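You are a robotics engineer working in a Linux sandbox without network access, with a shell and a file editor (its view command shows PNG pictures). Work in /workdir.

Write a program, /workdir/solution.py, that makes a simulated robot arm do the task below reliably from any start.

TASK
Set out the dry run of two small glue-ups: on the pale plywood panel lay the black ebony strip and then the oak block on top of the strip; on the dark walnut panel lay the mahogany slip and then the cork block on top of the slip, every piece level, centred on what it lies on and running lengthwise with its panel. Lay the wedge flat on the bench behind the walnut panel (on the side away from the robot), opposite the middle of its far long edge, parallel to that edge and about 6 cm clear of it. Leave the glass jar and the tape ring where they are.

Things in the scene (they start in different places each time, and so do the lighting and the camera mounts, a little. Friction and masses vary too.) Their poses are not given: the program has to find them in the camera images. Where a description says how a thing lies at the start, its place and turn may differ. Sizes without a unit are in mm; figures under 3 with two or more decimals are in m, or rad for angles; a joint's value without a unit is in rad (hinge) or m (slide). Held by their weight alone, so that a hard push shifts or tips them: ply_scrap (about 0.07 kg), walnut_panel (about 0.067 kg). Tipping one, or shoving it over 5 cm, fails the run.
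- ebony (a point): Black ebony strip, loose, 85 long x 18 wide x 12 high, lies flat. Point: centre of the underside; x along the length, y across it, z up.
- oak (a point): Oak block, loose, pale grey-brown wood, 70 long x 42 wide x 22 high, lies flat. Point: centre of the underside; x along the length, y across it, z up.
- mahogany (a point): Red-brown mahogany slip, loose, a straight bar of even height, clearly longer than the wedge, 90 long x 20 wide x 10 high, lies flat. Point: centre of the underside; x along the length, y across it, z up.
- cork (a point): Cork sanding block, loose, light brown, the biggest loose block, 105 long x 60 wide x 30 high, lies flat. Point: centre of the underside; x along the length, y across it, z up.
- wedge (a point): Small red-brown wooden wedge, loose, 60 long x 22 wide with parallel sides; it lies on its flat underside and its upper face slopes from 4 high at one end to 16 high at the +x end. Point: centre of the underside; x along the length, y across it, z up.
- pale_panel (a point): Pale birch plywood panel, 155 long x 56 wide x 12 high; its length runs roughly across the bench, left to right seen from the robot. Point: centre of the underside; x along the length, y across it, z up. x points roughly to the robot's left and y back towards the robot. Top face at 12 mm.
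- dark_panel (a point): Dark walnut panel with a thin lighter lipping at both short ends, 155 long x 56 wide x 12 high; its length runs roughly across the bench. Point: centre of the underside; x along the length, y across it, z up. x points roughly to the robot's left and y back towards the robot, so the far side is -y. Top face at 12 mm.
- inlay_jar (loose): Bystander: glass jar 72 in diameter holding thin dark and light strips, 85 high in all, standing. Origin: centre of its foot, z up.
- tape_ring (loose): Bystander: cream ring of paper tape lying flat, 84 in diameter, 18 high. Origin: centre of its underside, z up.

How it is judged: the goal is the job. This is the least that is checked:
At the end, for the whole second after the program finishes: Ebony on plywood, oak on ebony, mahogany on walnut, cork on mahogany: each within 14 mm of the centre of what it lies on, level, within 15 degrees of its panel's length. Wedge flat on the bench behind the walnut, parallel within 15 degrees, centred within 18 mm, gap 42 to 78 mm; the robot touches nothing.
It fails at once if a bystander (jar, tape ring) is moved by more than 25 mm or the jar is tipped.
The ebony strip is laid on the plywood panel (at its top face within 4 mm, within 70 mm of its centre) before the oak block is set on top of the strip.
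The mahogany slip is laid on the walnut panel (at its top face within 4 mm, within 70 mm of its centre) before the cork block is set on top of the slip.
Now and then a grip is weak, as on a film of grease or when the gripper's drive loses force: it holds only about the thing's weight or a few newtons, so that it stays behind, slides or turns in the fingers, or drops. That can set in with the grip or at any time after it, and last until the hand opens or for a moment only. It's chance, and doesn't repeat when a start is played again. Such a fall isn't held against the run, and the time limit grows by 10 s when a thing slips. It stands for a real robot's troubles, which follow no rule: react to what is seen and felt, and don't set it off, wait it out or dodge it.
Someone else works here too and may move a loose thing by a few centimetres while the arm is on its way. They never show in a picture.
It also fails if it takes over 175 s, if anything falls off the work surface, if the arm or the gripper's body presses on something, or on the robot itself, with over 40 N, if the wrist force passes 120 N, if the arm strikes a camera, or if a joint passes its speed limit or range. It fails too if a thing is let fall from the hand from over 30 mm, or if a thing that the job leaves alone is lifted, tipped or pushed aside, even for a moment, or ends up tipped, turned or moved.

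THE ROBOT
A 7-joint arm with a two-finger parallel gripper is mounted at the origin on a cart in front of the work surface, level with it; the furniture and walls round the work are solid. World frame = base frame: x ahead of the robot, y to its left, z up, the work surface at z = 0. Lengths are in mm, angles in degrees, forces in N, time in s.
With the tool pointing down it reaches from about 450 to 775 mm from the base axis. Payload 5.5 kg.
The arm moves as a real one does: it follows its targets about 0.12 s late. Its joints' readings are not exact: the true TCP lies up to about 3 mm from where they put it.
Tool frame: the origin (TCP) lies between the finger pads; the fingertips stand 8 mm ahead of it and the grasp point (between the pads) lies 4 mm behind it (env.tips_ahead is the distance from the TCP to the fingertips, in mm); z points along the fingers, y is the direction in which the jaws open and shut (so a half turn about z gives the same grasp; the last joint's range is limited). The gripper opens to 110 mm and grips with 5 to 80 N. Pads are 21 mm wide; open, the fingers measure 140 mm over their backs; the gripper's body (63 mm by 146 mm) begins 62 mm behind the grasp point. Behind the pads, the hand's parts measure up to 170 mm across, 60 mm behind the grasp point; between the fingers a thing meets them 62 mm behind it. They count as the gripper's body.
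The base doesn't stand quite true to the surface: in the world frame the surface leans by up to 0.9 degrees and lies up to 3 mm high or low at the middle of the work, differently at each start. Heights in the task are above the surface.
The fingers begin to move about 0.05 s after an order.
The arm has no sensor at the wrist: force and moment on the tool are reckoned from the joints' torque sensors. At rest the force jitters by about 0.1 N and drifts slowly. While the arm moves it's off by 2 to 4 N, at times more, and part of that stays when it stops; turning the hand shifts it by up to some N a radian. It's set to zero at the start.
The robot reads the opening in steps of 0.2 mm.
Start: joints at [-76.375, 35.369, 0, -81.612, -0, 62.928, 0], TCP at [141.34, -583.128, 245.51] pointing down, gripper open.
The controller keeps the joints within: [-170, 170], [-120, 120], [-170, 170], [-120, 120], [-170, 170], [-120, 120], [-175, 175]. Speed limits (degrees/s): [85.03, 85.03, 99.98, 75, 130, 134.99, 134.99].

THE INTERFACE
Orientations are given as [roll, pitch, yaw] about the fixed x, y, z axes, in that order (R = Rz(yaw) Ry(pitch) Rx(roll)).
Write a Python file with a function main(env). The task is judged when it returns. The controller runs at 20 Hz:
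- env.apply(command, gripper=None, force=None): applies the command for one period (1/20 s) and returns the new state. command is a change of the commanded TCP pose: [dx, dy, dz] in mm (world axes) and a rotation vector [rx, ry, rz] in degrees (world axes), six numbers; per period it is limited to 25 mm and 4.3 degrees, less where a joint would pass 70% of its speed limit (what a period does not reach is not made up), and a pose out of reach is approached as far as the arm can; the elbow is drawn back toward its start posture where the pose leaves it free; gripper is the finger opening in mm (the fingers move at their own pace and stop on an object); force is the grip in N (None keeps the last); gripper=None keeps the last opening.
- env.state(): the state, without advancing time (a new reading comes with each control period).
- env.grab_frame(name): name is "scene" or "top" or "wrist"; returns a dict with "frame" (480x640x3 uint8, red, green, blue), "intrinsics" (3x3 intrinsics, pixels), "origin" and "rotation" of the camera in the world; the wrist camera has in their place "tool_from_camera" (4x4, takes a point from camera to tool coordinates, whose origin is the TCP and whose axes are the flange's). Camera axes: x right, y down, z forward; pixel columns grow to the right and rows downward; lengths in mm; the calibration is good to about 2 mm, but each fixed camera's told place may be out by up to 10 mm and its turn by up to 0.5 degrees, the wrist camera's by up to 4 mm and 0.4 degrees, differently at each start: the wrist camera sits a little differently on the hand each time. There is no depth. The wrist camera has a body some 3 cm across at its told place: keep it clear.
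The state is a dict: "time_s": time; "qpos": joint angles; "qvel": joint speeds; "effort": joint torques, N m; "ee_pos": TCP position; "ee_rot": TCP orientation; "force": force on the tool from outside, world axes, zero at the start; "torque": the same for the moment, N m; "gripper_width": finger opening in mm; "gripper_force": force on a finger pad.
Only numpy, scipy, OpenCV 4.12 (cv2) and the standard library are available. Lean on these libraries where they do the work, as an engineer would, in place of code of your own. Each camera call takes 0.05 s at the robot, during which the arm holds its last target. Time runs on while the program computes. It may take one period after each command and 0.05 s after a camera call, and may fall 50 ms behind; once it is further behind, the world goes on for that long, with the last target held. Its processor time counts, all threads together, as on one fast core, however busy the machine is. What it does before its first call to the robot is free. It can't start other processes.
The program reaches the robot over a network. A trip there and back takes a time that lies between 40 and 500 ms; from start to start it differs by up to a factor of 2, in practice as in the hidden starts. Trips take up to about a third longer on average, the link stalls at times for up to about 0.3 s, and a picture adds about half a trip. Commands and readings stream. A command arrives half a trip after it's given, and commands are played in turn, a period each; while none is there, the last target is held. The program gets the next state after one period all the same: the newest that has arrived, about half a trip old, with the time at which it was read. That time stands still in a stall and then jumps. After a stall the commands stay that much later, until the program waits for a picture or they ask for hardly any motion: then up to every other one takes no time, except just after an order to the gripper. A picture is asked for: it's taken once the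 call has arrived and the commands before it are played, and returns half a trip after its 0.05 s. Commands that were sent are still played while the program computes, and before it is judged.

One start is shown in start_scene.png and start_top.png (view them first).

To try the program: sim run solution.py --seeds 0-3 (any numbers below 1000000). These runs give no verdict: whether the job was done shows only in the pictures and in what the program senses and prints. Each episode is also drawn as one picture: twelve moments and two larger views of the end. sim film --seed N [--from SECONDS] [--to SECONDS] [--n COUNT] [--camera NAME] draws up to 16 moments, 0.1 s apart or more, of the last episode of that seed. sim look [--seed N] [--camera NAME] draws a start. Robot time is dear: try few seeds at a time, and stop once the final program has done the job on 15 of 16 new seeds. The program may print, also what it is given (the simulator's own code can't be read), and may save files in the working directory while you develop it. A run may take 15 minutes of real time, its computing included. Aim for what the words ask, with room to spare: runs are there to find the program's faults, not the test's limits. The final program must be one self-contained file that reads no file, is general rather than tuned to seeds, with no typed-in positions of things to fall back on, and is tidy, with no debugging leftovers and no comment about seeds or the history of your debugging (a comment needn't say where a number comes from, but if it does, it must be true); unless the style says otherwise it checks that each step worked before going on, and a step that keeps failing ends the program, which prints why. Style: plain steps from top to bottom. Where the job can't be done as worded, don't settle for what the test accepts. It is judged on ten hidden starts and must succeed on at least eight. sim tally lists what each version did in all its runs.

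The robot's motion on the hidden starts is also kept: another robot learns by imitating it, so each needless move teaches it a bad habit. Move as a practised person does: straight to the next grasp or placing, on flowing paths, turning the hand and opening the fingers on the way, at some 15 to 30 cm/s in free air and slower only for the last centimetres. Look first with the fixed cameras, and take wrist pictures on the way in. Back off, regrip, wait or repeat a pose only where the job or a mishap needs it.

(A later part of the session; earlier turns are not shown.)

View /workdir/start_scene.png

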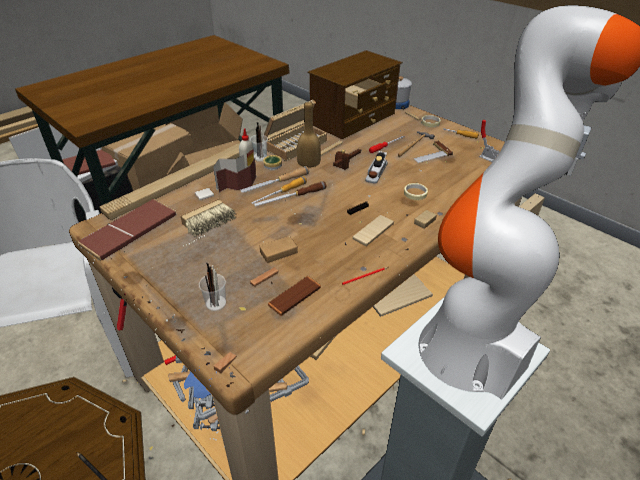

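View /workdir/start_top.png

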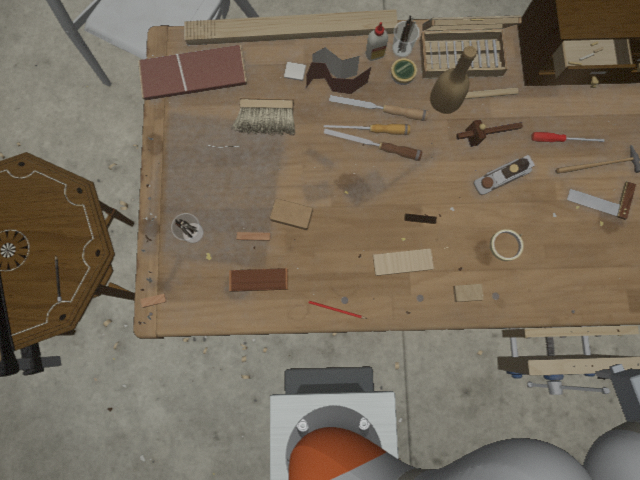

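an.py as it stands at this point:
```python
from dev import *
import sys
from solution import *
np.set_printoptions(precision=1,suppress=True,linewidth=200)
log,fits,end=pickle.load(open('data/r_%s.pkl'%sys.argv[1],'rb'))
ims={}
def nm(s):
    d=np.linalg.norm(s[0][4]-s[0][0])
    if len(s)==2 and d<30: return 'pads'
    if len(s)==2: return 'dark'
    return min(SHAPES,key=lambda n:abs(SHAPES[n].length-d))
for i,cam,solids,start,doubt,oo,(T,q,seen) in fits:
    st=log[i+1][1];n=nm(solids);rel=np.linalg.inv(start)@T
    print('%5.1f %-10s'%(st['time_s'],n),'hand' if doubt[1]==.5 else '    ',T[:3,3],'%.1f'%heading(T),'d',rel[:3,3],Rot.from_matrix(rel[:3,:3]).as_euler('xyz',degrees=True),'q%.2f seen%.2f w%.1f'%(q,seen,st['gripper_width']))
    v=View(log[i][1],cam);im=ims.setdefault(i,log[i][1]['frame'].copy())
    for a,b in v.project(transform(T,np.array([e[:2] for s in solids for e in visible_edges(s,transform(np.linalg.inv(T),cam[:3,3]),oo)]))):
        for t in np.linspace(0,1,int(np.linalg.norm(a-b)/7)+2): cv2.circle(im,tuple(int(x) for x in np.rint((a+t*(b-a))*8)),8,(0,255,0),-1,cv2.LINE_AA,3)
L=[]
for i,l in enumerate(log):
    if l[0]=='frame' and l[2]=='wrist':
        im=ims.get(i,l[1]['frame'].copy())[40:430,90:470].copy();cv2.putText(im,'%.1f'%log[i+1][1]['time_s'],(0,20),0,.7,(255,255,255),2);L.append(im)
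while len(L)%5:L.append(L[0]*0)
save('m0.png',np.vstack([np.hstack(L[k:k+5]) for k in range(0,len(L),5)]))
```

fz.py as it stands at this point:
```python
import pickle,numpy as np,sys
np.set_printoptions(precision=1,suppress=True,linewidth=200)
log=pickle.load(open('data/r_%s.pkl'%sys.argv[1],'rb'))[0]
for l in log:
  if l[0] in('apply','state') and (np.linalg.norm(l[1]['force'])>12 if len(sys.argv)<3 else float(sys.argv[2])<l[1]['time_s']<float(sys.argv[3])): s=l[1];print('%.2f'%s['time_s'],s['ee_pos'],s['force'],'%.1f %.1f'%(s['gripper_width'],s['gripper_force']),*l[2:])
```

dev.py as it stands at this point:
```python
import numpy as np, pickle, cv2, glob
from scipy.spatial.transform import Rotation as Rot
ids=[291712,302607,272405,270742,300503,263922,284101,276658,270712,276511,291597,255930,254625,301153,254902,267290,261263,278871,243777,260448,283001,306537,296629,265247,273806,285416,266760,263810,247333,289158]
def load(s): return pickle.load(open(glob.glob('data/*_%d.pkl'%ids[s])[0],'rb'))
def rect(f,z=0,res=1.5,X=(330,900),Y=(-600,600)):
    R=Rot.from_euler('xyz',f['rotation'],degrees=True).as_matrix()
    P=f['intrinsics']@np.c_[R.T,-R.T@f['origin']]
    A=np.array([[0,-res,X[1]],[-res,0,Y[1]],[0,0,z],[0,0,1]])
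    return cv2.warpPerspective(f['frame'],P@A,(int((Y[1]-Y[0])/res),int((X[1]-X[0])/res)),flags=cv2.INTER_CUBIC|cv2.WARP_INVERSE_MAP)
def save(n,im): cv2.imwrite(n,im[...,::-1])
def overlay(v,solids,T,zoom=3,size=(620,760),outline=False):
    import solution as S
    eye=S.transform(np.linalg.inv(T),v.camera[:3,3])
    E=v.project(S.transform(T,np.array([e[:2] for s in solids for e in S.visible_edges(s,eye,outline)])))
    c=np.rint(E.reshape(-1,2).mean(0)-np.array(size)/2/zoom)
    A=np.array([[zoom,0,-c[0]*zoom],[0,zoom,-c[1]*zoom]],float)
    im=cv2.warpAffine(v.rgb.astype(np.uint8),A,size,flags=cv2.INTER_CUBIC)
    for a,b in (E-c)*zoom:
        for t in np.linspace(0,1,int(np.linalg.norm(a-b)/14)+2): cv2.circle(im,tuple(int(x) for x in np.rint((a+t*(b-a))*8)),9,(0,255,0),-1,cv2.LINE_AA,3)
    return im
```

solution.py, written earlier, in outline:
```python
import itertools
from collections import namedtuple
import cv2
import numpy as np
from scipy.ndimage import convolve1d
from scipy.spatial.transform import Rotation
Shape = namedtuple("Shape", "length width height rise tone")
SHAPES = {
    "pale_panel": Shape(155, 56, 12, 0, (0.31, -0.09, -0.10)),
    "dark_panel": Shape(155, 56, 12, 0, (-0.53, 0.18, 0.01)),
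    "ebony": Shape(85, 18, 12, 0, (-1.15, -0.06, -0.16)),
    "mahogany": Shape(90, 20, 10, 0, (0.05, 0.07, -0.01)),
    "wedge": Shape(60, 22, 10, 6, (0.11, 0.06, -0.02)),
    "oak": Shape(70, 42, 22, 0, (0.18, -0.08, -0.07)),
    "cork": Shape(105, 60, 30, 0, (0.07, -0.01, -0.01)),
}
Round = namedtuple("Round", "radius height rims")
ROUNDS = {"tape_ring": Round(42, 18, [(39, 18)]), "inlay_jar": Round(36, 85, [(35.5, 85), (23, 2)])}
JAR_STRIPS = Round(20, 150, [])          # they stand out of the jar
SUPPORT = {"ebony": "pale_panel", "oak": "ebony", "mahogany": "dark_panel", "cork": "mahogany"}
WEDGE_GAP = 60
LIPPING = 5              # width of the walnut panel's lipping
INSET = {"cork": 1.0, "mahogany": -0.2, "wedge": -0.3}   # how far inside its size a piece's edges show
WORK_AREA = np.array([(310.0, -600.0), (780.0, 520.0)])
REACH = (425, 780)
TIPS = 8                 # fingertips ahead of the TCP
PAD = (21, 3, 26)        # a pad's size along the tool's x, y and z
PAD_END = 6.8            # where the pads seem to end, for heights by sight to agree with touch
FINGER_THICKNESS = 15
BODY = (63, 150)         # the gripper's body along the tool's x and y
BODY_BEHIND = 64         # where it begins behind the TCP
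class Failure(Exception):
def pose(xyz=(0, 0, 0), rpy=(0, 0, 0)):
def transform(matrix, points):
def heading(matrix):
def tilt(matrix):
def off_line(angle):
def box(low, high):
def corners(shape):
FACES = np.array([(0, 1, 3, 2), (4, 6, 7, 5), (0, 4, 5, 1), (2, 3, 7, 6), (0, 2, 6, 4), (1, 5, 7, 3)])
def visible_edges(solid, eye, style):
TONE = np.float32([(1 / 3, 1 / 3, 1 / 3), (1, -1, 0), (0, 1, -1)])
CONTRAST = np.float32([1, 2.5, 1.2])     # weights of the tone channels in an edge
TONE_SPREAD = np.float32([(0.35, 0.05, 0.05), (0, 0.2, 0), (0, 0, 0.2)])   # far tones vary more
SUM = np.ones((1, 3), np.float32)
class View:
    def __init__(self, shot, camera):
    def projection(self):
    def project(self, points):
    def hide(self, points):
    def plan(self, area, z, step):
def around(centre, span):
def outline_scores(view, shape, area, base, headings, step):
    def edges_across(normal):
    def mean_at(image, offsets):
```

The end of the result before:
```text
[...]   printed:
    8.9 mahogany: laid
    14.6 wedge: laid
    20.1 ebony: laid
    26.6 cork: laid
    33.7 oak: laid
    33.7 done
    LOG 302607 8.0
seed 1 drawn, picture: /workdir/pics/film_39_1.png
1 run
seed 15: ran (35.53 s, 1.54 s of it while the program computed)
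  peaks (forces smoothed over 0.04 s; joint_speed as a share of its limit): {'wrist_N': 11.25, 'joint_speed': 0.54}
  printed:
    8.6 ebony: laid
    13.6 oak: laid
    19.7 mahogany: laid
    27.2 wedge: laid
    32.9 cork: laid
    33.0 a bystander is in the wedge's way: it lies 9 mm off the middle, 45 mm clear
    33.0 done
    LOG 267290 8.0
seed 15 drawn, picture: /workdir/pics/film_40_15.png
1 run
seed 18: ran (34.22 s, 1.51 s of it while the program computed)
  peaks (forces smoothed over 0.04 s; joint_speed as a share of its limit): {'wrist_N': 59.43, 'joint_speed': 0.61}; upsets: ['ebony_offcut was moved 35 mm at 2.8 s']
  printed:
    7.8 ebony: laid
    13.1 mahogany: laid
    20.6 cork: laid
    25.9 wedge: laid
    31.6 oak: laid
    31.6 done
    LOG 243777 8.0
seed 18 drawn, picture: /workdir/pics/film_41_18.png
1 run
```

```bash
cd /workdir; python3 an.py 267290 | grep -v hand; cp m0.png m1.png; python3 an.py 243777| grep -v hand; python3 fz.py 243777
```

View /workdir/m1.png

View /workdir/m0.png

```text
  3.0 ebony           [ 353.2 -436.7   -6.6] 85.8 d [ 4.4 -0.8 -6.6] [-0.1 -0.   0.8] q0.97 seen1.00 w55.9
  7.4 pale_panel      [551.6 204.    0.4] 78.0 d [2.2 2.2 0.7] [-0.  -0.1  3. ] q0.80 seen0.64 w17.9
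  8.6 ebony           [552.  204.1  12.4] 77.7 d [ 0.2 -0.3 -0.1] [-0.9 -0.1 -0.2] q0.99 seen0.60 w28.8
  9.9 oak             [448.7 290.7   2. ] 89.7 d [0.1 0.7 1.2] [-0.1 -0.2 -0.3] q0.78 seen1.00 w80.1
 12.4 ebony           [552.8 203.9  12.4] 77.7 d [ 0.  -0.9 -0. ] [-0. -0.  0.] q0.99 seen0.38 w41.9
 13.6 oak             [553.2 204.2  24.6] 77.7 d [ 0.4 -0.2  0.2] [ 0.8 -1.4 -0.1] q0.86 seen0.61 w52.8
 15.2 mahogany        [690.2  51.7   1.1] 89.9 d [-0.   1.   2.1] [ 0.  -0.1 -0.1] q0.74 seen1.00 w58.1
 18.5 dark            [ 479.6 -264.3   -4.9] 85.5 d [-5.2  1.4 -1.1] [-0.  -0.   0.5] q0.95 seen0.55 w19.8
 19.7 mahogany        [ 479.8 -264.2    6.8] 85.7 d [ 0.1 -0.2 -0.3] [ 0.2 -1.1  0. ] q0.92 seen0.68 w31.0
 22.3 wedge           [637.3 153.5   1. ] 72.8 d [-0.9 -1.1 -0.2] [-0.  -0.   2.8] q0.78 seen1.00 w60.0
 22.3 wedge           [637.3 151.7  -3.8] -109.4 d [ 2.6  1.7 -4.9] [0.1 0.  0.6] q0.49 seen1.00 w60.0
 27.2 wedge           [ 564.4 -261.8   -4. ] 85.0 d [ 0.1 -0.4 -0.3] [ 0.2 -0.3 -0.6] q0.88 seen0.71 w32.9
 28.9 cork            [ 666.3 -114.9   -1.3] 121.1 d [-0.1  1.1  0.3] [-0.1 -0.2  1.1] q0.73 seen1.00 w98.0
 31.7 mahogany        [ 479.2 -264.4    6.8] 85.6 d [-0.2  0.6 -0. ] [-0.  -0.  -0.1] q0.78 seen0.44 w59.8
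 32.9 cork            [ 479.3 -263.2   16.8] 85.4 d [ 1.2 -0.1 -0. ] [-0.9 -2.6 -0.2] q0.78 seen0.64 w70.9
  3.8 ebony           [ 468.9 -269.7    0.5] 122.8 d [1.7 0.1 0.5] [-0.1 -0.  -2.2] q0.94 seen1.00 w55.9
  6.6 pale_panel      [ 527.6 -139.     3.2] 78.7 d [ 0.1 -0.6  2.8] [-0.   0.  -1.3] q0.92 seen0.57 w17.9
  7.8 ebony           [ 527.8 -139.7   15. ] 78.7 d [-0.6 -0.3 -0.1] [-1.7 -0.1 -0.1] q0.98 seen0.61 w28.8
  9.2 mahogany        [634.6 -76.    4.8] 64.3 d [-0.9 -0.4  1.7] [-0.1 -0.1 -0.7] q0.77 seen1.00 w58.1
 11.8 dark            [520.3  54.5   3.6] 91.5 d [-2.   1.4 -0.6] [-0.   0.1  1.5] q0.88 seen0.61 w19.8
 13.1 mahogany        [520.9  54.9  15.4] 91.0 d [ 0.3 -0.7 -0.2] [-1.9 -0.8 -0.5] q0.81 seen0.70 w31.0
 15.6 cork            [486.1 407.6   2. ] 108.9 d [ 1.8 -1.3 -3.6] [ 0.  -0.2  3.9] q0.76 seen1.00 w98.0
 19.4 mahogany        [521.1  54.8  15.4] 91.1 d [-0.1 -0.2 -0. ] [-0.  -0.   0.1] q0.77 seen0.43 w59.5
 20.6 cork            [520.6  54.3  25. ] 91.1 d [-0.5  0.5 -0.4] [ 0.8 -2.1  0.2] q0.82 seen0.70 w70.9
 22.1 wedge           [621.6 171.4   4.6] 95.9 d [0.1 0.1 0.1] [-0.  -0.   0.9] q0.81 seen1.00 w60.0
 22.1 wedge           [622.2 169.4   0.3] -86.0 d [ 1.9  0.4 -4.1] [ 0.1  0.  -1. ] q0.52 seen1.00 w60.0
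 25.9 wedge           [619.9  57.3   4.1] 91.1 d [ 0.1 -0.7 -0.2] [-2.3 -0.5 -0.5] q0.84 seen0.71 w32.9
 27.5 oak             [714.6 -22.3   5.4] 106.9 d [-0.3  0.  -0.3] [-0.  -0.1  1.9] q0.87 seen1.00 w80.1
 30.4 ebony           [ 527.6 -139.8   15. ] 78.7 d [-0.2  0.2 -0. ] [-0. -0.  0.] q0.99 seen0.42 w41.9
 31.6 oak             [ 527.9 -140.    27.2] 78.8 d [-0.1 -0.3  0.1] [-1.1 -0.7 -0.1] q0.92 seen0.65 w52.8
16.63 [486.3 407.9  34.5] [-10.7  -3.5  52.7] 69.0 26.2 [ 0. -0.  0.  0.  0.  0.] 0 20
16.68 [487.1 408.8  33.7] [-11.4  -3.2  63.3] 69.0 31.3 [0. 0. 0. 0. 0. 0.] 0 20
16.73 [487.4 409.3  33.1] [-10.2  -1.9  57.9] 69.0 28.5 [0. 0. 0. 0. 0. 0.] 0 20
16.94 [486.3 407.8  30.4] [-0.8 -2.  12. ] 59.5 20.1 [0.  0.  3.2 0.  0.  0. ] None None
```

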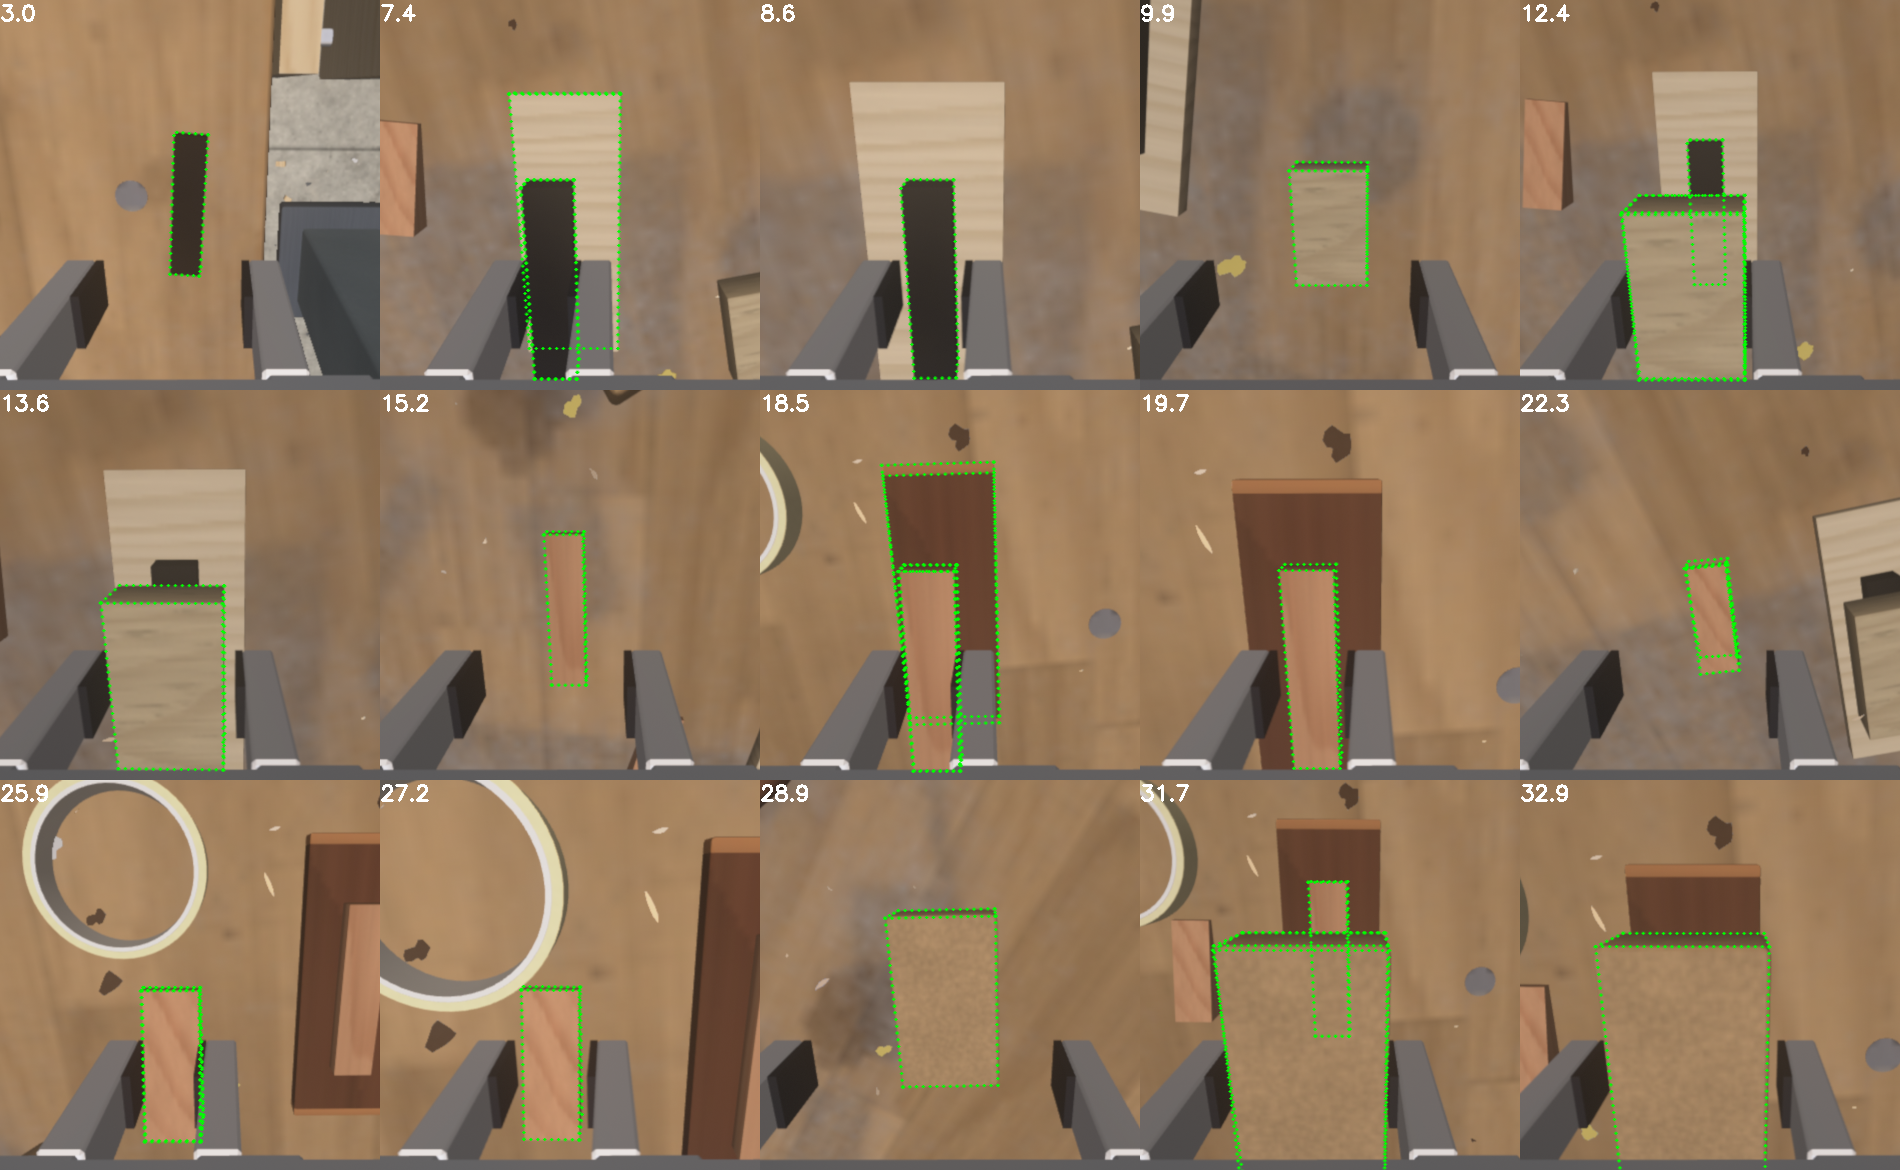

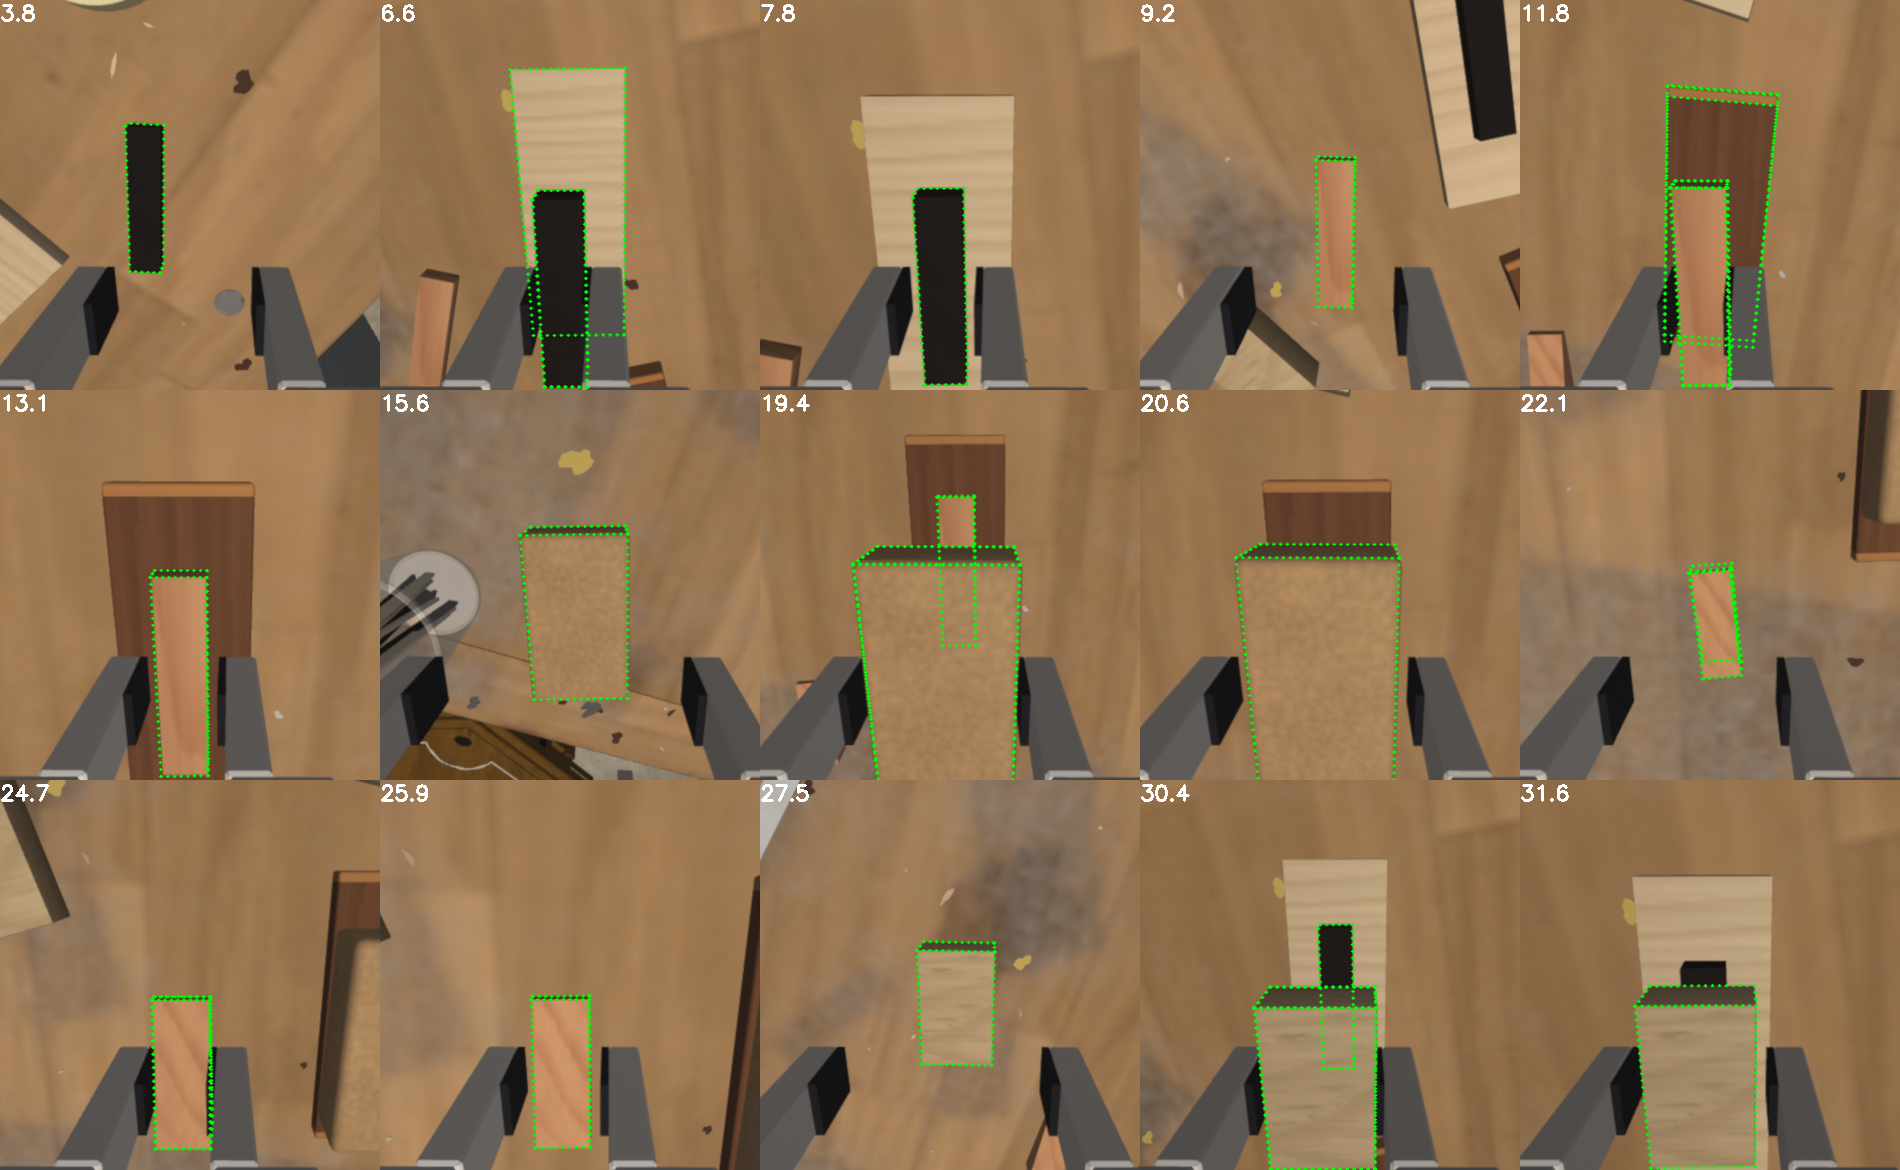

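```bash
cd /workdir; python3 fz.py 243777 16.3 17.1; sim film --seed 18 --from 16.2 --to 17.0 --n 4 --camera wrist;  sim film --seed 18 --from 16.2 --to 17.0 --n 4 --camera scene; sim tally | tail -4
cat > t4.py <<'E'
from dev import *
from solution import *
np.set_printoptions(precision=1,suppress=True,linewidth=200)
log,fits,end=pickle.load(open('data/r_243777.pkl','rb'))
for i,cam,*_ in fits:
    if abs(log[i+1][1]['time_s']-15.6)<.1: v=View(log[i][1],cam);st=log[i+1][1]
for part in hand_parts(st['gripper_width']): v.hide(transform(pose(st['ee_pos'],st['ee_rot']),part))
a=np.radians(np.arange(0,360,6));im=v.rgb.astype(np.uint8).copy()
for rims in([(35.5,85),(23,2)],[(23,2)],[(35.5,85)]):
  p,sc=search_round([v],Round(36,85,rims),around(np.array([576,432]),30),3,1.5);print(p[:3,3],sc)
  if len(rims)==2:
   for r,z in((36,85),(27,2)):
    for q in v.project(transform(p,np.c_[r*np.cos(a),r*np.sin(a),0*a+z])): cv2.circle(im,tuple(np.int32(q).tolist()),1,(0,255,0))
for i,e in enumerate(end):
  r=[]
  for f in (log[1+i][1],e):
    vv=View(f,pose(f['origin'],f['rotation']));r.append(search_round([vv],ROUNDS['inlay_jar'],around(np.array([576,432]),40),0,1.5)[0][:2,3])
  print(r)
save('m0.png',im)
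E
python3 t4.py; ls -t pics | head -2
```

```text
16.33 [486.5 407.3  72. ] [ 0.2 -1.9  0.6] 69.2 0.0 [ 0.   0.  -4.5  0.   0.   0. ] None None
16.38 [486.3 407.5  63.8] [-1.7 -1.4 -0.7] 69.0 0.0 [ 0.   0.  -2.8  0.   0.   0. ] None None
16.43 [486.2 407.6  55.8] [-1.1 -0.8  0.2] 69.0 0.0 [ 0.   0.  -1.4  0.   0.   0. ] None None
16.48 [486.1 407.6  48.4] [ 0.4 -0.8 -0.7] 69.0 0.0 [ 0.   0.  -0.6  0.   0.   0. ] None None
16.52 [486.1 407.6  43.2] [ 0.9 -1.8 -1.7] 69.0 0.0 [ 0.   0.  -0.2  0.   0.   0. ] None None
16.58 [486.  407.5  37.3] [-0.1 -2.  -0.2] 69.0 0.0 [ 0.  0. -0.  0.  0.  0.] None None
16.63 [486.3 407.9  34.5] [-10.7  -3.5  52.7] 69.0 26.2 [ 0. -0.  0.  0.  0.  0.] 0 20
16.68 [487.1 408.8  33.7] [-11.4  -3.2  63.3] 69.0 31.3 [0. 0. 0. 0. 0. 0.] 0 20
16.73 [487.4 409.3  33.1] [-10.2  -1.9  57.9] 69.0 28.5 [0. 0. 0. 0. 0. 0.] 0 20
16.78 [487.1 408.9  32.1] [-0.7 -0.5  7. ] 69.0 2.9 [0. 0. 0. 0. 0. 0.] 0 20
16.83 [486.3 407.9  30.7] [ 0.8 -1.7 -0. ] 62.2 0.2 [-0.   0.   0.3  0.   0.   0. ] None None
16.88 [486.2 407.8  30.4] [-0.5 -1.7 11.6] 59.5 20.1 [0.  0.  1.4 0.  0.  0. ] None None
16.94 [486.3 407.8  30.4] [-0.8 -2.  12. ] 59.5 20.1 [0.  0.  3.2 0.  0.  0. ] None None
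16.98 [486.2 407.8  30.4] [-1.  -1.9 11.6] 59.5 20.2 [0.  0.  5.3 0.  0.  0. ] None None
17.03 [486.2 407.8  30.5] [ 0.3 -0.7  6.3] 59.5 20.1 [0.  0.  7.1 0.  0.  0. ] None None
17.08 [486.1 407.7  30.8] [ 1.  -1.2 -0.6] 59.5 20.0 [0.  0.  8.2 0.  0.  0. ] None None
picture: /workdir/pics/part_0_18.png
picture: /workdir/pics/part_1_18.png
version 4, dbg.py: 2 runs, on seeds 4-5; peak wrist force 13 N, highest fall 0 mm, largest shift of a thing to be left alone 0 mm
version 5, dbg.py: 4 runs, on seeds 0-3; peak wrist force 63 N, highest fall 1 mm, largest shift of a thing to be left alone 0 mm
version 6, dbg.py: 3 runs, on seeds 1,15,18; peak wrist force 59 N, highest fall 1 mm, largest shift of a thing to be left alone 29 mm
The program as it stands hasn't run.
[576. 426.   3.] 0.08244908601045609
[576. 426.   3.] 0.1893562227487564
[553.5 445.5   3. ] 0.0894375666975975
[array([576.5, 431. ]), array([605., 431.])]
[array([573.5, 422. ]), array([603.5, 422. ])]
part_1_18.png
part_0_18.png
```

View /workdir/pics/part_0_18.png

View /workdir/pics/part_1_18.png

View /workdir/m0.png

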